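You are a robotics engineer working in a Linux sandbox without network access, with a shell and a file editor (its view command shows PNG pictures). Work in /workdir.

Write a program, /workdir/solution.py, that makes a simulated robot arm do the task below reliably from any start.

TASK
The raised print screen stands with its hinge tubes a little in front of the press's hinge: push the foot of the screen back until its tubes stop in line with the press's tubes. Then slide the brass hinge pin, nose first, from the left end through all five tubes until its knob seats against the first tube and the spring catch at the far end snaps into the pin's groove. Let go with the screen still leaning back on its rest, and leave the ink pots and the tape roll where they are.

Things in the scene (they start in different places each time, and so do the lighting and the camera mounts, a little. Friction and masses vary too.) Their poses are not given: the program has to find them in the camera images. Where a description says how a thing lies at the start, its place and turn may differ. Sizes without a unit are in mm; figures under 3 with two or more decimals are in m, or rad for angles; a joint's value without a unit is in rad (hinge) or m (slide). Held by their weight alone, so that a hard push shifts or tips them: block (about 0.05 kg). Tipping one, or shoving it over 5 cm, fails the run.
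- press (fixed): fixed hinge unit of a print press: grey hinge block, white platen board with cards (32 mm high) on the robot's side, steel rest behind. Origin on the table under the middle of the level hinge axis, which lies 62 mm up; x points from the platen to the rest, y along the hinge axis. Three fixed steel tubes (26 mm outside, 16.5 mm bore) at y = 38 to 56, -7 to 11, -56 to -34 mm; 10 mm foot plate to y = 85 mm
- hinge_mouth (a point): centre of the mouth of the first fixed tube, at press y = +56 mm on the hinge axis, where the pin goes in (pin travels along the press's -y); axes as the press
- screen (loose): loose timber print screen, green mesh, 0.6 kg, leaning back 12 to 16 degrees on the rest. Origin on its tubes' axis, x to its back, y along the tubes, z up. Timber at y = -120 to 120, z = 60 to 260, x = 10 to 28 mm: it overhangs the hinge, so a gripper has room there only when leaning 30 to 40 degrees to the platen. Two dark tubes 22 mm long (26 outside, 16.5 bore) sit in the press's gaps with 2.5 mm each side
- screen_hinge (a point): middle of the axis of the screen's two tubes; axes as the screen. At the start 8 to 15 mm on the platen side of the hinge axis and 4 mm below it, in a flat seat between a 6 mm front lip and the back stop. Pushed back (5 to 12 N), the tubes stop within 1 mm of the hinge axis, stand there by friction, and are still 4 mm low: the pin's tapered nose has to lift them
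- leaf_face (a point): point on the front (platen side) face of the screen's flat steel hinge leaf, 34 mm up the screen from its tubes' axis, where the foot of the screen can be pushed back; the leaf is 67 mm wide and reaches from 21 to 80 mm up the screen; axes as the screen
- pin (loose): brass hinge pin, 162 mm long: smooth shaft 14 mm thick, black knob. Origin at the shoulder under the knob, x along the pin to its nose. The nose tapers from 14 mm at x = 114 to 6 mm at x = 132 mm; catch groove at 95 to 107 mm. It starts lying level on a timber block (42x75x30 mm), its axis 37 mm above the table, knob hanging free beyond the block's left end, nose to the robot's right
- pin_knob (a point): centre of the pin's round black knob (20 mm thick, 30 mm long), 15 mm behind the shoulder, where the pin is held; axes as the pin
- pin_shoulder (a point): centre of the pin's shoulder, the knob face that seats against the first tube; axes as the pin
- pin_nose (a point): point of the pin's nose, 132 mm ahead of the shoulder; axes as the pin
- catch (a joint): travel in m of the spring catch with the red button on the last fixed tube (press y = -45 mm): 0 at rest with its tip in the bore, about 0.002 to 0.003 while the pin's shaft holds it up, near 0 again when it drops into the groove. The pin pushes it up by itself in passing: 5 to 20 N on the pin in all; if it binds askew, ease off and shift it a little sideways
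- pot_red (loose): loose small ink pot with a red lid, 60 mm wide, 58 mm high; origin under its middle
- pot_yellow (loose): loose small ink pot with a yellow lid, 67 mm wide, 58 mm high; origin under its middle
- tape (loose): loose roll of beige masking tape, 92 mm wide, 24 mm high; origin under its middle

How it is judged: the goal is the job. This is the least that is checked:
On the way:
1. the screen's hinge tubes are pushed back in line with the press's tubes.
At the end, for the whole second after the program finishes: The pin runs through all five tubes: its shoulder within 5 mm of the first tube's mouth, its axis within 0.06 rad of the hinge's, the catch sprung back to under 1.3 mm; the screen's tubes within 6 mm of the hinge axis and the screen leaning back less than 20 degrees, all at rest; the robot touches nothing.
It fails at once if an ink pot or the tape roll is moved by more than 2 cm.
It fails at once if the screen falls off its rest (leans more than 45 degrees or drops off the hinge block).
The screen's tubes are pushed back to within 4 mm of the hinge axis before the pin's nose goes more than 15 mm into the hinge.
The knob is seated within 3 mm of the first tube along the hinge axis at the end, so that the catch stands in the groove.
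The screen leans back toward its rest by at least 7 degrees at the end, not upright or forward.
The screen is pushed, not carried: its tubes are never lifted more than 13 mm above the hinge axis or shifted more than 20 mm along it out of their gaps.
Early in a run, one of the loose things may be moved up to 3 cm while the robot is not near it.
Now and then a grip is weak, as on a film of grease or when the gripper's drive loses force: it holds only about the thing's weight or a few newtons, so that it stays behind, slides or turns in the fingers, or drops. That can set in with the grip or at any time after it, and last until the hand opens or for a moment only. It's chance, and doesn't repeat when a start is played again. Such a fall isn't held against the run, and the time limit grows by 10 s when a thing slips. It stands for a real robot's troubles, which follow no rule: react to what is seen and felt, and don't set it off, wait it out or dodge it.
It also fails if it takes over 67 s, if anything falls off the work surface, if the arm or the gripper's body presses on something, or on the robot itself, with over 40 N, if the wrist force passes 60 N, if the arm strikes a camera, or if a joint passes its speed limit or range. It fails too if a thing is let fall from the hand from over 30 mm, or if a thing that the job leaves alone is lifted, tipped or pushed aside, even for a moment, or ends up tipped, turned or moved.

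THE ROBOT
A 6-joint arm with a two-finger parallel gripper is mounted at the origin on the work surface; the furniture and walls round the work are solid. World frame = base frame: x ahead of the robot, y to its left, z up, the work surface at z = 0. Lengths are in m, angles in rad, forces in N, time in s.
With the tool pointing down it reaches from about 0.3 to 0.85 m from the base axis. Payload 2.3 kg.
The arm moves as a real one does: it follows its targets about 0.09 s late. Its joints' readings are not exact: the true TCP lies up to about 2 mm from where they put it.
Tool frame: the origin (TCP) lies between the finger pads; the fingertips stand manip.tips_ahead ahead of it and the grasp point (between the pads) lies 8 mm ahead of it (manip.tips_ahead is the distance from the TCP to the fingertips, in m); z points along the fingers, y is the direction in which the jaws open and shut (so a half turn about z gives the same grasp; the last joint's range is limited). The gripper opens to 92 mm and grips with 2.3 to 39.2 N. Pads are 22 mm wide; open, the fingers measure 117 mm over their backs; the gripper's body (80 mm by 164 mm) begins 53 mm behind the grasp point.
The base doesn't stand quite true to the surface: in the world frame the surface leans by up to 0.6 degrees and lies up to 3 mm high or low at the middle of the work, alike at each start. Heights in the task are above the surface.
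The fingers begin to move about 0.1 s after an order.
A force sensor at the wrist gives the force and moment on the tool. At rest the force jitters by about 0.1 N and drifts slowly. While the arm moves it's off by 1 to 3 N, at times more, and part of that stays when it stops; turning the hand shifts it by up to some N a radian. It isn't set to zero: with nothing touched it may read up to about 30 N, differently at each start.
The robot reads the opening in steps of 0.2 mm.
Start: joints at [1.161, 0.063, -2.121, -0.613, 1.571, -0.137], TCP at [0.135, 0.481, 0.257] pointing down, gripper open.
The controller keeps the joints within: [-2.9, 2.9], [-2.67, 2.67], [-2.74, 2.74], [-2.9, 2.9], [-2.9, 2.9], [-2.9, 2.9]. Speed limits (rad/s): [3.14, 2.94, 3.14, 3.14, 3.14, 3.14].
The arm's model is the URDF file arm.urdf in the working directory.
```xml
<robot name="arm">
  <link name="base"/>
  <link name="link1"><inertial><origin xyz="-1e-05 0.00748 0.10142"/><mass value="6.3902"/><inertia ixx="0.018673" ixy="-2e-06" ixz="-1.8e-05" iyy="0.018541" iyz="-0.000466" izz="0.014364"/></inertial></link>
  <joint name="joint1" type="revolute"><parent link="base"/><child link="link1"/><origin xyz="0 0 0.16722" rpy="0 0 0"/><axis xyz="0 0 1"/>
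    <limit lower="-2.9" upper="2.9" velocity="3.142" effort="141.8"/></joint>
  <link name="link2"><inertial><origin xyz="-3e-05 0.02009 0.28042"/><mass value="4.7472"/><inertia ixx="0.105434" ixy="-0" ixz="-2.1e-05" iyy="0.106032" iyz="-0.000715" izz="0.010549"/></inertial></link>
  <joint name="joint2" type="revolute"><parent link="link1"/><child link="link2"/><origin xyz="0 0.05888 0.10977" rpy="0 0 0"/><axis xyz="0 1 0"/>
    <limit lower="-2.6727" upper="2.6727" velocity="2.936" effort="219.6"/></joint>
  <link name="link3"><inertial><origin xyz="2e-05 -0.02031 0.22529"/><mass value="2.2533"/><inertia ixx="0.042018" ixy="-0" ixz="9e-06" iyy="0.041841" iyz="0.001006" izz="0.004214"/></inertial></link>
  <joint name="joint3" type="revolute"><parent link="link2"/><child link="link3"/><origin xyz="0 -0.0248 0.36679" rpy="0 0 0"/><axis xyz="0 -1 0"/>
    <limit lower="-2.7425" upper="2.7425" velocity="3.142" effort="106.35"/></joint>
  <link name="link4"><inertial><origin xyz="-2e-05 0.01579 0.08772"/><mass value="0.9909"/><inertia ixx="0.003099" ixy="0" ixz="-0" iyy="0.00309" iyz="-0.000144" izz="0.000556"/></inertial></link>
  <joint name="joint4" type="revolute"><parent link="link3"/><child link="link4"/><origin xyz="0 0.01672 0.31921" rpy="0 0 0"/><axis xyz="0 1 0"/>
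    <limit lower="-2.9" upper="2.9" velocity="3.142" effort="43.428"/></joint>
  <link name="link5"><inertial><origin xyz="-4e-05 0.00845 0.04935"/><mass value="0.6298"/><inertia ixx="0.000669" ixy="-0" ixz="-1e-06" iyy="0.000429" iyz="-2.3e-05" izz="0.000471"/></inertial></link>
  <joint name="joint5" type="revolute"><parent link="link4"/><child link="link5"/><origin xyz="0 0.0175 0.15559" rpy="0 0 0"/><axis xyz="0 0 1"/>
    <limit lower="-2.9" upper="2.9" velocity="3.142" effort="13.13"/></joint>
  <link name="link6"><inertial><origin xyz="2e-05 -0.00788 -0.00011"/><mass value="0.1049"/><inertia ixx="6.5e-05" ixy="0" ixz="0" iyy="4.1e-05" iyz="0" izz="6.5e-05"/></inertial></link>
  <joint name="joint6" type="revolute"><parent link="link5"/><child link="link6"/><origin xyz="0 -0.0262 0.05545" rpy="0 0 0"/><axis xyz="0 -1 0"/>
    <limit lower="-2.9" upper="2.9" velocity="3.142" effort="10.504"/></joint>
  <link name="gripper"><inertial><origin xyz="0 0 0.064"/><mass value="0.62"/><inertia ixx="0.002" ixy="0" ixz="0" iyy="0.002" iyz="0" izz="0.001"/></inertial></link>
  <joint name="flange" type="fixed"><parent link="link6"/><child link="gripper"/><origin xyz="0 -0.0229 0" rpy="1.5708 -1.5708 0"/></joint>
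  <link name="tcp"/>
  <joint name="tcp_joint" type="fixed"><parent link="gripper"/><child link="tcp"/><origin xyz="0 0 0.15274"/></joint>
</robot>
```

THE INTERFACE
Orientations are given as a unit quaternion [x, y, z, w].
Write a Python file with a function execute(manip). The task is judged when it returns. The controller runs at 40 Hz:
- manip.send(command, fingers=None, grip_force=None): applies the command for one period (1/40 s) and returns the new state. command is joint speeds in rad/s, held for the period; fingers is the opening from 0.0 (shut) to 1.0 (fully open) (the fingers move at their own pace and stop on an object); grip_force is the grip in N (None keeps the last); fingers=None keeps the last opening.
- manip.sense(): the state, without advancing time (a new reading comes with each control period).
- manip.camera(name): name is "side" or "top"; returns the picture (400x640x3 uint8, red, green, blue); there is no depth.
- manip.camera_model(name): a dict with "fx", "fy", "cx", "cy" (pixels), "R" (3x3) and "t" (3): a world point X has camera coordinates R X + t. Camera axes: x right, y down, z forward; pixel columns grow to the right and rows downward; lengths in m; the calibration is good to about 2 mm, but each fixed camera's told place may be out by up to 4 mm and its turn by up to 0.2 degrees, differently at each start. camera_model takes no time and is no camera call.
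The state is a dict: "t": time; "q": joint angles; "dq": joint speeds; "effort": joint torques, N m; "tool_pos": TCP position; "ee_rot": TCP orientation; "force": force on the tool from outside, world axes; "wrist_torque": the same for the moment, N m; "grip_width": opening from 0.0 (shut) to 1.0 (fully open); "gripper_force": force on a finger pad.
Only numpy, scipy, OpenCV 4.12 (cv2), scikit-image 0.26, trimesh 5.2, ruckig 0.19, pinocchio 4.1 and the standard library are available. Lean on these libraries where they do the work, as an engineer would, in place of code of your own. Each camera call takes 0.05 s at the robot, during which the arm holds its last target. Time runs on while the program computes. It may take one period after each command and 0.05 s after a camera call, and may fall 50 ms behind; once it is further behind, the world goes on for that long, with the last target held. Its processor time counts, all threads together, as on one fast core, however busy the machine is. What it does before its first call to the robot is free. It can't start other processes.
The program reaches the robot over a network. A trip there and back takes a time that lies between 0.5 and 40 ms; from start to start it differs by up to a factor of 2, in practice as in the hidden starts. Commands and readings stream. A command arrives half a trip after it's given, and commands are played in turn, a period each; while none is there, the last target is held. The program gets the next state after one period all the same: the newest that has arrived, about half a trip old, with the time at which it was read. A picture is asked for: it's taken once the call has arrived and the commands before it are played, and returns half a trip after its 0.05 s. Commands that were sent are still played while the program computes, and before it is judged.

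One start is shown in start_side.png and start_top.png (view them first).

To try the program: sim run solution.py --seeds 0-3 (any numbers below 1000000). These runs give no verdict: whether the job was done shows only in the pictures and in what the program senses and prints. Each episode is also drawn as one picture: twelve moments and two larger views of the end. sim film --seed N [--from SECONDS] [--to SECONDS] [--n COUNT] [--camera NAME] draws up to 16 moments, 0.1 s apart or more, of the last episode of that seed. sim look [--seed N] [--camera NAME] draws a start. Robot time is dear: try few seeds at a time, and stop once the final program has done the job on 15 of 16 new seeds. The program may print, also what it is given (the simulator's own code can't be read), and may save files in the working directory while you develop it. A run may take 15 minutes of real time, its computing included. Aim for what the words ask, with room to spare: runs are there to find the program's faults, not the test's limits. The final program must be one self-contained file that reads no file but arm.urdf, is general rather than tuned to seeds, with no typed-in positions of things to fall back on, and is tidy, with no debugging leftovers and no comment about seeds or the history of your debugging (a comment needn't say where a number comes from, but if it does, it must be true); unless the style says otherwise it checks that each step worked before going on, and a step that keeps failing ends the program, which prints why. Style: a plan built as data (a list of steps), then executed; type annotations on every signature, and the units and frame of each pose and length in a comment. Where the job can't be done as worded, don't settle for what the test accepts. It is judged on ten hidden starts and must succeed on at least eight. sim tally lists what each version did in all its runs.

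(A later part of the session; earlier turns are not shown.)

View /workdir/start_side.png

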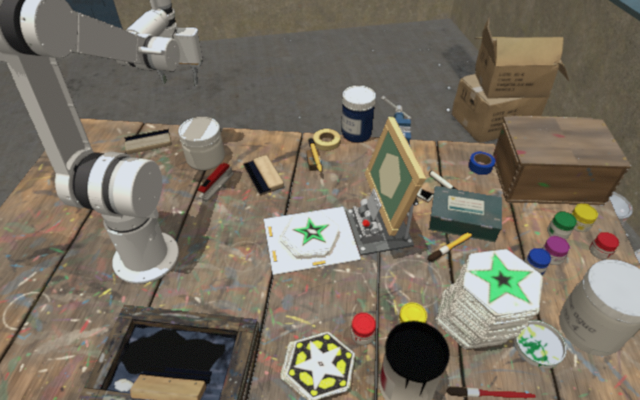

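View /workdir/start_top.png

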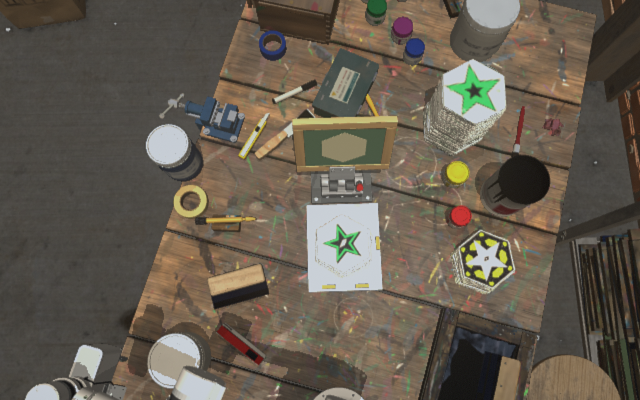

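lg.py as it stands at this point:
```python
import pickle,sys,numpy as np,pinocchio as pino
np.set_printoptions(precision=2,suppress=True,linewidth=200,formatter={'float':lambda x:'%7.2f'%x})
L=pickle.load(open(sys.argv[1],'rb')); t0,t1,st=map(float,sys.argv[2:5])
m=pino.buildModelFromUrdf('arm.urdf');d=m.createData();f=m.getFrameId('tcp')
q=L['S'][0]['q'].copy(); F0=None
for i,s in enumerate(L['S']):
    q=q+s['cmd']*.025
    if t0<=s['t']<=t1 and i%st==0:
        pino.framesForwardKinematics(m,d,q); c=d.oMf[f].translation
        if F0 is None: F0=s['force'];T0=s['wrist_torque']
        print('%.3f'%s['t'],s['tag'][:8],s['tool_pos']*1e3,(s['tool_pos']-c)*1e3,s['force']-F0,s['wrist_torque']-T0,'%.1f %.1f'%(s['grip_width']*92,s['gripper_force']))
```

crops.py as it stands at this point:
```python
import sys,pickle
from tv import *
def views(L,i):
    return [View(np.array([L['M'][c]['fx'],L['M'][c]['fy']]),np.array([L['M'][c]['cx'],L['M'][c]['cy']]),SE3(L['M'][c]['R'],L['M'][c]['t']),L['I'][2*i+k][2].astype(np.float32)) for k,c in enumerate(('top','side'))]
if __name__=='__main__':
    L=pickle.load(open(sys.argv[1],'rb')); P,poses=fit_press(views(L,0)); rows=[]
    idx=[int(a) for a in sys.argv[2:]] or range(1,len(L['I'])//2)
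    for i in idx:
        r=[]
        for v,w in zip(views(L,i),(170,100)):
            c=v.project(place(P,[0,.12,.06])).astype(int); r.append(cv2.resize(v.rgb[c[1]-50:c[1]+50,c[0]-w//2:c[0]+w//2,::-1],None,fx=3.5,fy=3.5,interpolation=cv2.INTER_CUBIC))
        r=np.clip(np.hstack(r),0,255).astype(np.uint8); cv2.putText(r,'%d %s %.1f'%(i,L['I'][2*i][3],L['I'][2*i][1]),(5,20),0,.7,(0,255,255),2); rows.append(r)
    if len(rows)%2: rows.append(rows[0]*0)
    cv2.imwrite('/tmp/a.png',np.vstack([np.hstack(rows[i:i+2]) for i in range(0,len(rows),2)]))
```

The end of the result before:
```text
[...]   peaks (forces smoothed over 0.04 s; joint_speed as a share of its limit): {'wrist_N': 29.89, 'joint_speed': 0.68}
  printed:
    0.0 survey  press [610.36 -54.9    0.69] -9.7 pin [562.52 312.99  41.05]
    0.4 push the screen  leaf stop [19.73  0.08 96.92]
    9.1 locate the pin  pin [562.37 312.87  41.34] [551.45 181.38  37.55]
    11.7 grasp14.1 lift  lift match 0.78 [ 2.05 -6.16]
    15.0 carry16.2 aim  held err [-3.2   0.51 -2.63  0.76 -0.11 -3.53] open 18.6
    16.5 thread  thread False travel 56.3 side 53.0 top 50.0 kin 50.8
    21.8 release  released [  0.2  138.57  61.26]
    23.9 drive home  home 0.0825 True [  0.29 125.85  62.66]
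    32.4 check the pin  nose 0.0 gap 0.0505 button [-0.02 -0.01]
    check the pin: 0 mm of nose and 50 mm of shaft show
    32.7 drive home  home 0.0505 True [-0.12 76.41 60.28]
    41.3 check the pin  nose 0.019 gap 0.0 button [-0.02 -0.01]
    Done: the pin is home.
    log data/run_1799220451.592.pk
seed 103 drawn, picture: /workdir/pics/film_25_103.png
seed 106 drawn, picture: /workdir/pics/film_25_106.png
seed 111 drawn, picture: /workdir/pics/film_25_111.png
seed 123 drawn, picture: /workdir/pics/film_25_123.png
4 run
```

```bash
cd /workdir; ls data/run*; echo 123; python3 lg.py data/run_1799220319.703.pk 3.6 5.2 3; echo 103;  python3 lg.py data/run_1799220451.592.pk 4.4 7.0 4; python3 lg.py data/run_1799220451.592.pk 26.5 30.8 5; python3 crops.py data/run_1799220451.592.pk 0 1 3 4 7 9
```

View /tmp/a.png

View /workdir/pics/film_25_106.png

```text
data/run_1799217438.817.pk
data/run_1799217438.908.pk
data/run_1799217440.165.pk
data/run_1799217703.743.pk
data/run_1799217757.071.pk
data/run_1799218248.053.pk
data/run_1799218567.421.pk
data/run_1799220259.977.pk
data/run_1799220319.703.pk
data/run_1799220451.592.pk
123
3.608 push the [ 581.00 -107.44  112.79] [  -0.14    0.09    0.51] [   0.00    0.00    0.00] [   0.00    0.00    0.00] 0.5 0.0
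3.683 push the [ 581.23 -107.52  112.78] [   0.08    0.01    0.51] [   0.24   -0.11    0.00] [  -0.00    0.02   -0.01] 0.5 0.0
3.758 push the [ 581.21 -107.50  112.73] [   0.06    0.02    0.46] [   0.31   -0.30    0.17] [  -0.03    0.02   -0.01] 0.5 0.0
3.833 push the [ 581.19 -107.50  112.69] [   0.04    0.03    0.42] [   0.52   -0.27   -0.09] [   0.00   -0.00   -0.01] 0.5 0.0
3.908 push the [ 581.18 -107.50  112.67] [  -0.03    0.04    0.40] [   0.33   -0.32   -0.16] [  -0.01    0.02   -0.01] 0.5 0.0
3.983 push the [ 581.15 -107.49  112.60] [  -0.62    0.12    0.33] [   0.47   -0.39   -0.26] [   0.01    0.01   -0.01] 0.5 0.0
4.058 push the [ 581.52 -107.61  112.68] [  -1.25    0.13    0.40] [   0.16   -0.37   -0.29] [   0.01    0.03   -0.01] 0.5 0.0
4.133 push the [ 582.71 -107.93  113.27] [  -1.11   -0.06    0.99] [   0.21   -0.42   -0.23] [   0.00    0.02    0.01] 0.5 0.0
4.208 push the [ 584.17 -108.15  113.72] [  -0.68   -0.14    1.44] [   0.41    0.16   -0.22] [  -0.00    0.03    0.00] 0.5 0.0
4.283 push the [ 585.33 -108.23  113.60] [  -0.57   -0.09    1.31] [   0.81    0.49   -0.00] [   0.00    0.02   -0.01] 0.5 0.0
4.358 push the [ 586.23 -108.24  113.20] [  -0.71    0.03    0.91] [  -0.22   -0.47   -0.05] [   0.01    0.01   -0.00] 0.5 0.0
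4.433 push the [ 587.12 -108.31  112.89] [  -0.86    0.10    0.61] [  -0.30   -0.12   -0.50] [   0.00   -0.00    0.00] 0.5 0.0
4.508 push the [ 588.13 -108.43  112.80] [  -0.89    0.11    0.51] [   0.13   -0.27    0.05] [  -0.00    0.02   -0.01] 0.5 0.0
4.583 push the [ 589.19 -108.57  112.81] [  -0.87    0.10    0.52] [   0.27   -0.04   -0.09] [   0.00    0.00   -0.02] 0.5 0.0
4.658 push the [ 590.25 -108.72  112.83] [  -0.85    0.09    0.54] [   0.66   -0.21   -0.27] [  -0.00    0.02   -0.01] 0.5 0.0
4.733 push the [ 591.29 -108.86  112.83] [  -0.86    0.09    0.53] [   0.27    0.13    0.02] [   0.00    0.01   -0.00] 0.5 0.0
4.808 push the [ 592.32 -108.99  112.81] [  -0.87    0.09    0.52] [   0.56   -0.35   -0.11] [  -0.01    0.01   -0.01] 0.5 0.0
4.883 push the [ 593.35 -109.12  112.79] [  -0.88    0.09    0.50] [   0.05   -0.22    0.02] [   0.00    0.08    0.01] 0.5 0.1
4.958 push the [ 593.98 -109.23  112.49] [  -1.16    0.10    0.20] [ -13.07    2.08    7.53] [   0.41    1.97    0.04] 0.5 7.5
5.033 push the [ 594.35 -109.27  112.39] [   0.11   -0.01   -0.00] [ -18.00    2.89   10.79] [   0.48    2.67    0.03] 0.5 10.4
5.108 push the [ 594.38 -109.29  112.41] [   0.51   -0.08    0.02] [ -15.54    2.77   10.12] [   0.51    2.28    0.06] 0.5 9.2
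5.183 push the [ 594.18 -109.24  112.47] [   2.14   -0.26    0.08] [  -8.28    0.70    6.44] [   0.18    1.19   -0.00] 0.5 5.2
103
4.433 push the [ 591.11  -50.96  112.45] [  -0.89    0.04    0.56] [   0.00    0.00    0.00] [   0.00    0.00    0.00] 0.5 0.0
4.533 push the [ 592.48  -51.24  112.39] [  -0.90   -0.00    0.50] [  -0.07    0.50   -0.62] [  -0.03    0.01   -0.01] 0.5 0.0
4.633 push the [ 593.89  -51.53  112.42] [  -0.87   -0.06    0.53] [   0.30    0.96   -0.33] [  -0.02    0.00    0.01] 0.5 0.0
4.733 push the [ 595.27  -51.81  112.42] [  -0.87   -0.11    0.53] [   0.22    0.36   -0.52] [  -0.01    0.01    0.02] 0.5 0.0
4.833 push the [ 596.64  -52.09  112.40] [  -0.89   -0.15    0.50] [  -0.21    0.43   -0.52] [   0.02   -0.00    0.00] 0.5 0.0
4.933 push the [ 598.01  -52.37  112.39] [  -0.90   -0.20    0.49] [  -0.79    0.35   -0.88] [   0.00   -0.01   -0.01] 0.5 0.0
5.033 push the [ 599.38  -52.65  112.39] [  -0.90   -0.24    0.49] [  -0.50    0.39   -0.21] [  -0.00    0.01    0.01] 0.5 0.0
5.133 push the [ 600.76  -52.94  112.39] [  -0.90   -0.29    0.49] [  -0.43    0.36   -0.63] [   0.00    0.01   -0.01] 0.5 0.0
5.233 push the [ 602.14  -53.15  112.39] [  -0.90   -0.27    0.48] [  -0.11    0.66   -0.63] [  -0.02    0.01   -0.00] 0.5 0.0
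5.333 push the [ 603.54  -53.18  112.40] [  -0.88   -0.07    0.49] [  -0.47    1.09    0.31] [  -0.01    0.00   -0.01] 0.5 0.0
5.433 push the [ 604.38  -53.28  112.07] [  -1.14    0.02    0.16] [ -13.48    2.41    7.87] [   0.20    2.00   -0.04] 0.5 7.7
5.533 push the [ 605.07  -53.34  112.13] [  -1.05    0.06    0.22] [ -13.41    2.45    7.53] [   0.19    1.95   -0.06] 0.5 7.5
5.633 push the [ 605.69  -53.42  112.20] [  -1.05    0.09    0.29] [ -13.46    2.22    7.55] [   0.21    1.96   -0.05] 0.5 7.6
5.733 push the [ 606.30  -53.50  112.25] [  -1.02    0.11    0.33] [ -13.59    2.84    7.95] [   0.25    1.99   -0.04] 0.5 7.7
5.833 push the [ 606.93  -53.58  112.30] [  -0.98    0.13    0.39] [ -13.76    2.67    8.34] [   0.25    2.00   -0.02] 0.5 7.8
5.933 push the [ 607.52  -53.66  112.35] [  -0.95    0.15    0.44] [ -14.24    3.06    8.64] [   0.26    2.01   -0.03] 0.5 7.9
6.033 push the [ 608.11  -53.75  112.40] [  -0.91    0.15    0.49] [ -14.18    2.46    8.77] [   0.27    2.03   -0.03] 0.5 8.0
6.133 push the [ 608.68  -53.83  112.44] [  -0.88    0.16    0.53] [ -14.36    2.92    8.84] [   0.28    2.04   -0.03] 0.5 8.1
6.233 push the [ 609.24  -53.91  112.49] [  -0.85    0.17    0.57] [ -14.45    2.65    9.20] [   0.28    2.04   -0.02] 0.5 8.2
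6.333 push the [ 609.80  -54.00  112.54] [  -0.82    0.17    0.62] [ -14.74    2.58    9.13] [   0.28    2.07   -0.01] 0.5 8.3
6.433 push the [ 610.34  -54.08  112.58] [  -0.79    0.18    0.66] [ -14.62    3.06    9.58] [   0.32    2.06   -0.01] 0.5 8.3
6.533 push the [ 610.88  -54.17  112.62] [  -0.78    0.18    0.70] [ -14.72    2.81    9.94] [   0.31    2.08   -0.01] 0.5 8.4
6.633 push the [ 611.41  -54.25  112.67] [  -0.74    0.18    0.74] [ -14.92    2.79    9.99] [   0.31    2.07   -0.03] 0.5 8.4
6.733 push the [ 611.94  -54.33  112.71] [  -0.71    0.19    0.79] [ -14.72    2.72   10.25] [   0.32    2.07   -0.02] 0.5 8.5
6.833 push the [ 612.45  -54.41  112.75] [  -0.67    0.19    0.83] [ -15.23    2.77   10.45] [   0.31    2.07   -0.01] 0.5 8.6
6.933 push the [ 612.94  -54.48  112.79] [  -0.65    0.19    0.87] [ -14.94    3.34   10.11] [   0.33    2.10   -0.01] 0.5 8.6
26.608 drive ho [ 638.28  142.40   72.45] [   0.45    1.20    0.81] [   0.00    0.00    0.00] [   0.00    0.00    0.00] 0.5 0.0
26.733 drive ho [ 638.84  140.77   73.22] [   1.41    1.98    1.56] [   0.03    0.06   -0.34] [   0.00   -0.00   -0.00] 0.5 0.0
26.858 drive ho [ 637.96  137.98   72.74] [   0.95    1.65    1.07] [  -0.11   -1.00   -0.15] [  -0.00    0.01   -0.02] 0.5 0.0
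26.983 drive ho [ 637.17  135.36   72.41] [   0.59    1.49    0.72] [   0.28   -0.39   -0.04] [  -0.02    0.00   -0.01] 0.5 0.0
27.108 drive ho [ 636.77  132.94   72.44] [   0.61    1.54    0.74] [   0.47   -0.46   -0.49] [   0.01   -0.01   -0.00] 0.5 0.0
27.233 drive ho [ 636.31  130.50   72.43] [   0.57    1.56    0.71] [   0.06   -1.15   -0.09] [  -0.02   -0.01    0.00] 0.5 0.0
27.358 drive ho [ 635.85  128.04   72.42] [   0.53    1.57    0.68] [   0.75   -0.18   -0.02] [  -0.04   -0.00   -0.01] 0.5 0.0
27.483 drive ho [ 635.43  125.58   72.46] [   0.52    1.57    0.70] [  -0.08   -0.51   -0.11] [   0.00    0.01    0.01] 0.5 0.0
27.608 drive ho [ 635.02  123.12   72.51] [   0.53    1.57    0.73] [  -0.19   -0.02   -0.67] [  -0.02   -0.01   -0.02] 0.5 0.0
27.733 drive ho [ 634.61  120.68   72.56] [   0.54    1.60    0.77] [   0.35    0.14   -1.41] [   0.14   -0.01    0.07] 0.5 0.6
27.858 drive ho [ 634.30  118.93   72.78] [   0.65    2.32    0.97] [   0.84    2.74    0.08] [   0.50   -0.13    0.26] 0.5 1.7
27.983 drive ho [ 633.90  116.61   72.82] [   0.67    2.46    0.99] [   0.93    4.16    0.46] [   0.67   -0.19    0.39] 0.5 2.4
28.108 drive ho [ 633.53  114.42   72.83] [   0.71    2.70    0.99] [   1.60    5.96    1.13] [   0.95   -0.34    0.56] 0.5 3.4
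28.233 drive ho [ 633.26  112.35   73.08] [   0.84    2.94    1.22] [   1.54    7.22    1.71] [   1.06   -0.37    0.64] 0.5 3.9
28.358 drive ho [ 632.99  110.57   73.29] [   0.94    3.34    1.41] [   2.22    8.61    1.59] [   1.28   -0.43    0.74] 0.5 4.7
28.483 drive ho [ 632.70  108.83   73.45] [   1.00    3.63    1.56] [   2.38    9.98    2.28] [   1.43   -0.45    0.82] 0.5 5.2
28.608 drive ho [ 632.33  106.99   73.47] [   0.96    3.77    1.57] [   1.72    9.80    2.10] [   1.46   -0.35    0.80] 0.5 5.3
28.733 drive ho [ 631.91  105.22   73.38] [   0.88    3.95    1.46] [   0.49   10.96    2.74] [   1.56   -0.31    0.81] 0.5 5.6
28.858 drive ho [ 631.55  103.47   73.35] [   0.84    4.10    1.42] [   0.58   10.90    2.40] [   1.61   -0.26    0.80] 0.5 5.8
28.983 drive ho [ 631.15  101.45   73.27] [   0.77    4.02    1.33] [  -0.65    9.59    2.49] [   1.40   -0.12    0.65] 0.5 5.1
29.108 drive ho [ 630.70   99.76   73.07] [   0.65    4.27    1.11] [  -0.07   12.85    2.58] [   1.84   -0.12    0.82] 0.5 6.4
29.233 drive ho [ 630.48   98.51   73.25] [   0.73    4.75    1.28] [  -0.76   13.87    3.44] [   2.04   -0.13    0.91] 0.5 7.1
29.358 drive ho [ 630.25   97.28   73.39] [   0.77    5.12    1.42] [  -1.03   15.32    3.57] [   2.22   -0.12    0.98] 0.5 7.8
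29.483 drive ho [ 630.06   96.16   73.54] [   0.83    5.48    1.55] [  -1.07   16.57    4.32] [   2.39   -0.13    1.06] 0.5 8.4
29.608 drive ho [ 629.89   95.13   73.70] [   0.89    5.80    1.71] [  -1.34   18.02    4.90] [   2.55   -0.14    1.13] 0.5 9.0
29.733 drive ho [ 629.74   94.20   73.86] [   0.96    6.14    1.86] [  -1.32   19.05    5.75] [   2.70   -0.13    1.20] 0.5 9.6
29.858 drive ho [ 629.61   93.34   74.02] [   1.02    6.45    2.00] [  -1.74   20.41    6.06] [   2.83   -0.14    1.24] 0.5 10.1
29.983 drive ho [ 629.49   92.56   74.16] [   1.08    6.72    2.14] [  -1.91   21.20    6.73] [   2.96   -0.16    1.32] 0.5 10.6
30.108 drive ho [ 629.37   91.86   74.29] [   1.14    7.00    2.27] [  -2.33   22.55    7.13] [   3.08   -0.15    1.36] 0.5 11.1
30.233 drive ho [ 629.27   91.23   74.41] [   1.19    7.25    2.38] [  -2.01   23.63    7.29] [   3.20   -0.17    1.42] 0.5 11.6
30.358 drive ho [ 629.18   90.65   74.52] [   1.23    7.47    2.48] [  -2.50   24.32    8.27] [   3.30   -0.16    1.45] 0.5 12.0
30.483 drive ho [ 629.09   90.11   74.62] [   1.27    7.66    2.57] [  -2.49   25.15    8.20] [   3.38   -0.16    1.49] 0.5 12.3
30.608 drive ho [ 629.02   89.61   74.71] [   1.31    7.83    2.66] [  -2.82   26.09    8.47] [   3.49   -0.16    1.56] 0.5 12.8
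30.733 drive ho [ 628.94   89.08   74.77] [   1.34    7.95    2.72] [  -2.97   25.68    8.98] [   3.43   -0.14    1.51] 0.5 12.6
```

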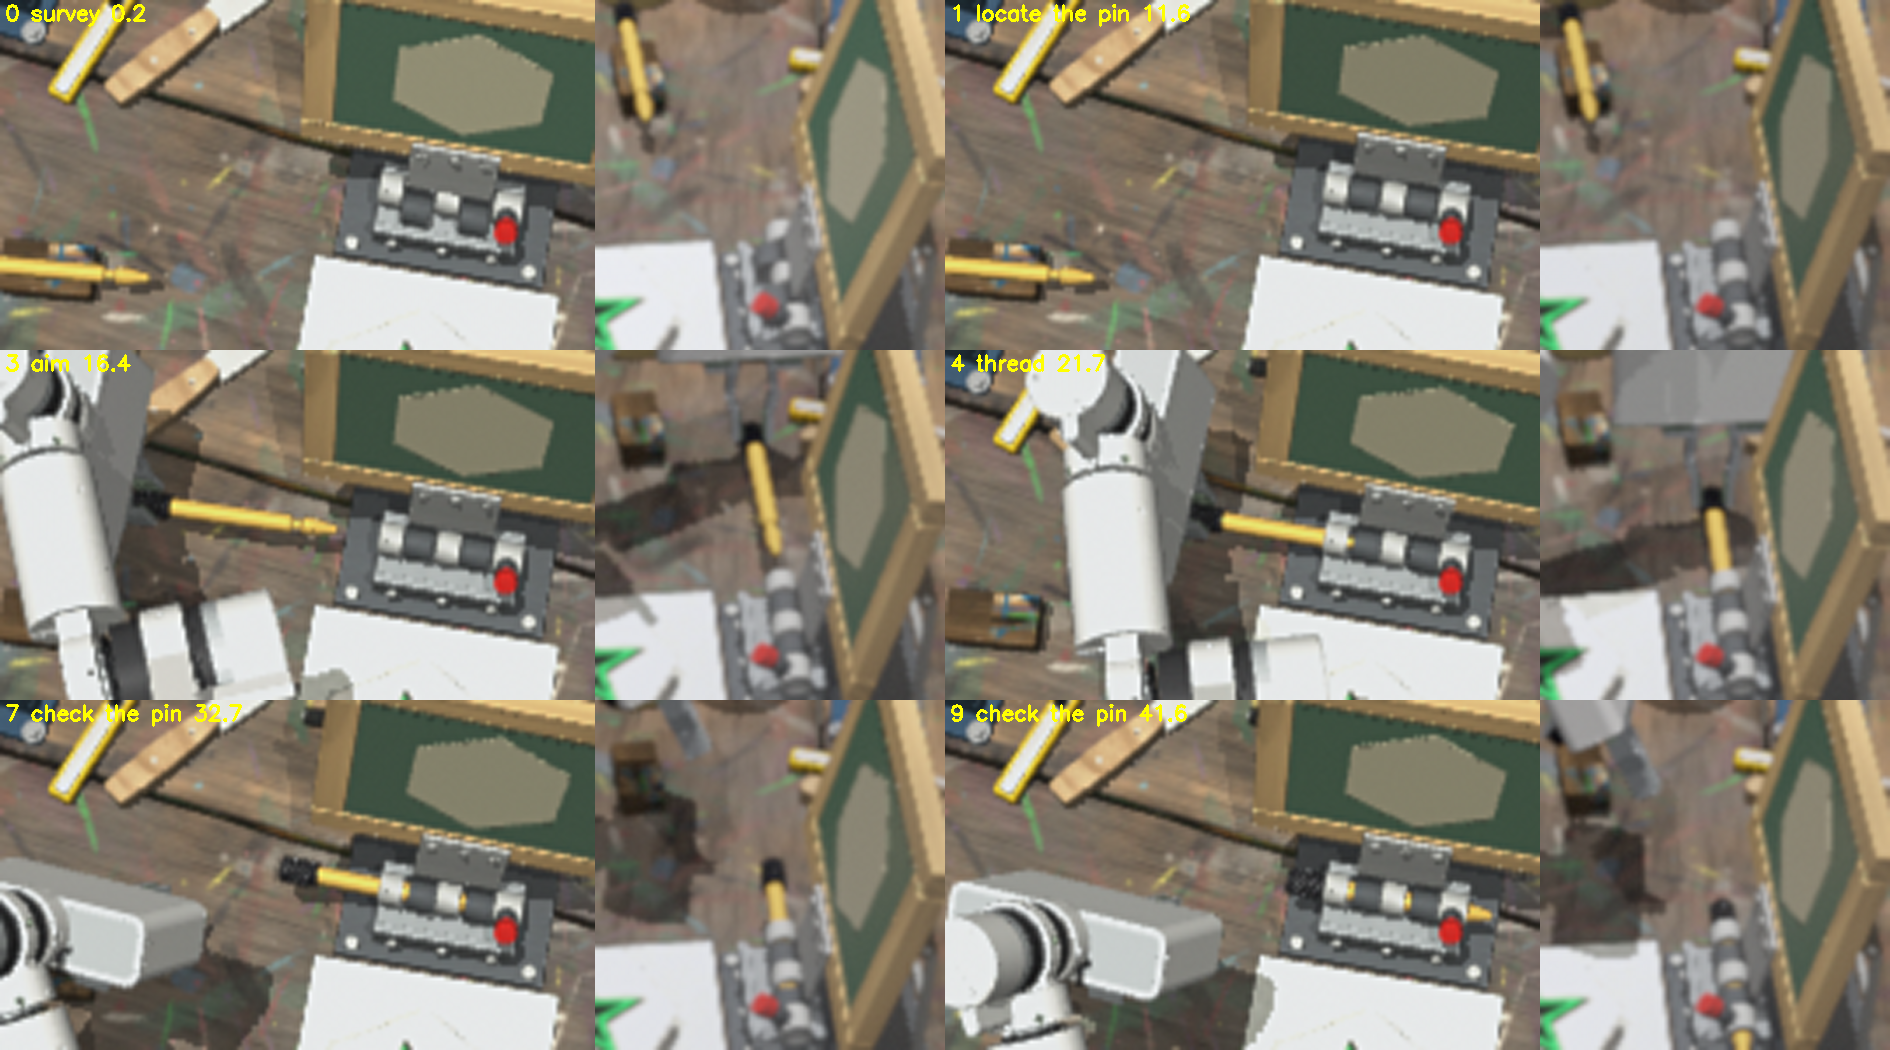

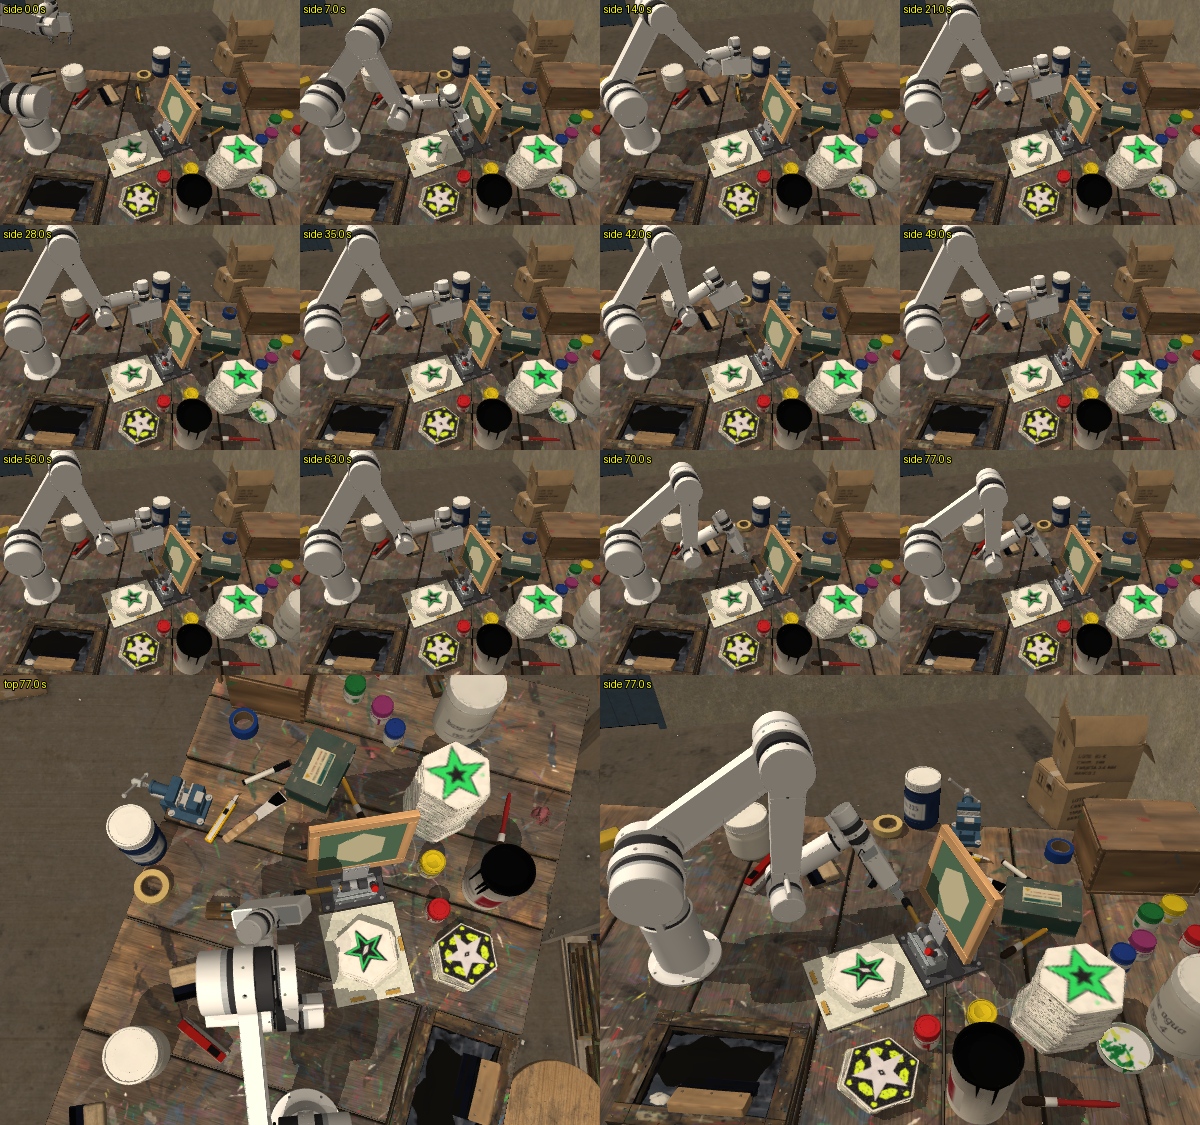

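```bash
cd /workdir; cat > an2.py <<'E'
import glob,tv
from crops import *
np.set_printoptions(precision=2)
_l=tv.least_squares
def ls(*a,**k):
    if k.get('x_scale')=='jac':
        r2=_l(*a,method='lm'); print('L2',r2.x[:2]*1e3,r2.x[3:],end='\n')
    r=_l(*a,**k)
    if k.get('x_scale')=='jac': print('L1',r.x[:2]*1e3,r.x[3:],r.fun[14:110].reshape(4,24).mean(1),r.fun[110:112],r.fun[112:208].reshape(4,24).mean(1),r.fun[208:])
    return r
tv.least_squares=ls
for f in ['data/run_1799217757.071.pk','data/run_1799218567.421.pk','data/run_1799220451.592.pk']:
    L=pickle.load(open(f,'rb')); V=views(L,0); P,poses=fit_press(V)
    for v in V:
        b=v.lift(button_pixel(v,P),BUTTON[2]+P.translation[2]); print('  single',(b-P.rotation@BUTTON)*1e3)
    S=[s for s in L['S'] if s['tag'].startswith('drive')]; s=min(S,key=lambda s:place(P.inverse(),s['tool_pos'])[1])
    T=SE3(pino.Quaternion(s['ee_rot']).matrix(),s['tool_pos']); print('  stop',place(P.actInv(T),[0,.0125,.019])*1e3)
E
python3 an2.py
```

```text
L2 [ 608.87 -145.21] [ 0.03 -0.49  0.19  0.63 -0.13  0.17 -0.7  -0.52 -0.09 -0.23  0.01 -0.76 -0.03  0.22]
L1 [ 608.93 -145.21] [ 0.03 -0.48  0.19  0.62 -0.09  0.14 -0.65 -0.51 -0.08 -0.22  0.01 -0.8  -0.02  0.22] [-0.17  0.03 -0.09  0.01] [-0.2  -0.11] [ 0.07 -0.02  0.01  0.04] [-0.26  0.08]
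  single [ 611.31 -145.25    1.02]
  single [ 606.71 -144.08    1.02]
  stop [-0.49 82.79 62.74]
L2 [612.02 -87.98] [-0.05  0.16  0.2  -0.14  0.   -0.12 -0.5   0.13 -0.07 -0.1  -0.09  0.21  0.09  0.12]
L1 [612.02 -87.98] [-0.04  0.16  0.19 -0.14 -0.   -0.12 -0.51  0.13 -0.06 -0.09 -0.08  0.21  0.08  0.12] [-0.04  0.04 -0.09  0.05] [ 0.42 -0.09] [ 0.03  0.03 -0.04  0.03] [0.01 0.33]
  single [611.4  -87.61   0.63]
  single [612.83 -87.79   0.63]
  stop [ 1.3  85.7  61.52]
L2 [610.25 -55.49] [-0.44 -0.47  0.45  0.81 -0.56  0.41 -0.74 -0.47 -0.48 -1.29  0.23 -1.24  0.16  1.11]
L1 [610.36 -54.9 ] [-0.31 -0.42  0.42  0.8  -0.41  0.34 -0.75 -0.43 -0.36 -1.21  0.1  -1.29  0.05  1.21] [-0.1   0.08 -0.06  0.01] [-0.18 -0.68] [ 0.06 -0.01 -0.05  0.15] [-2.14  0.54]
  single [612.74 -53.44   0.43]
  single [608.53 -52.68   0.43]
  stop [-0.12 76.41 60.28]
```

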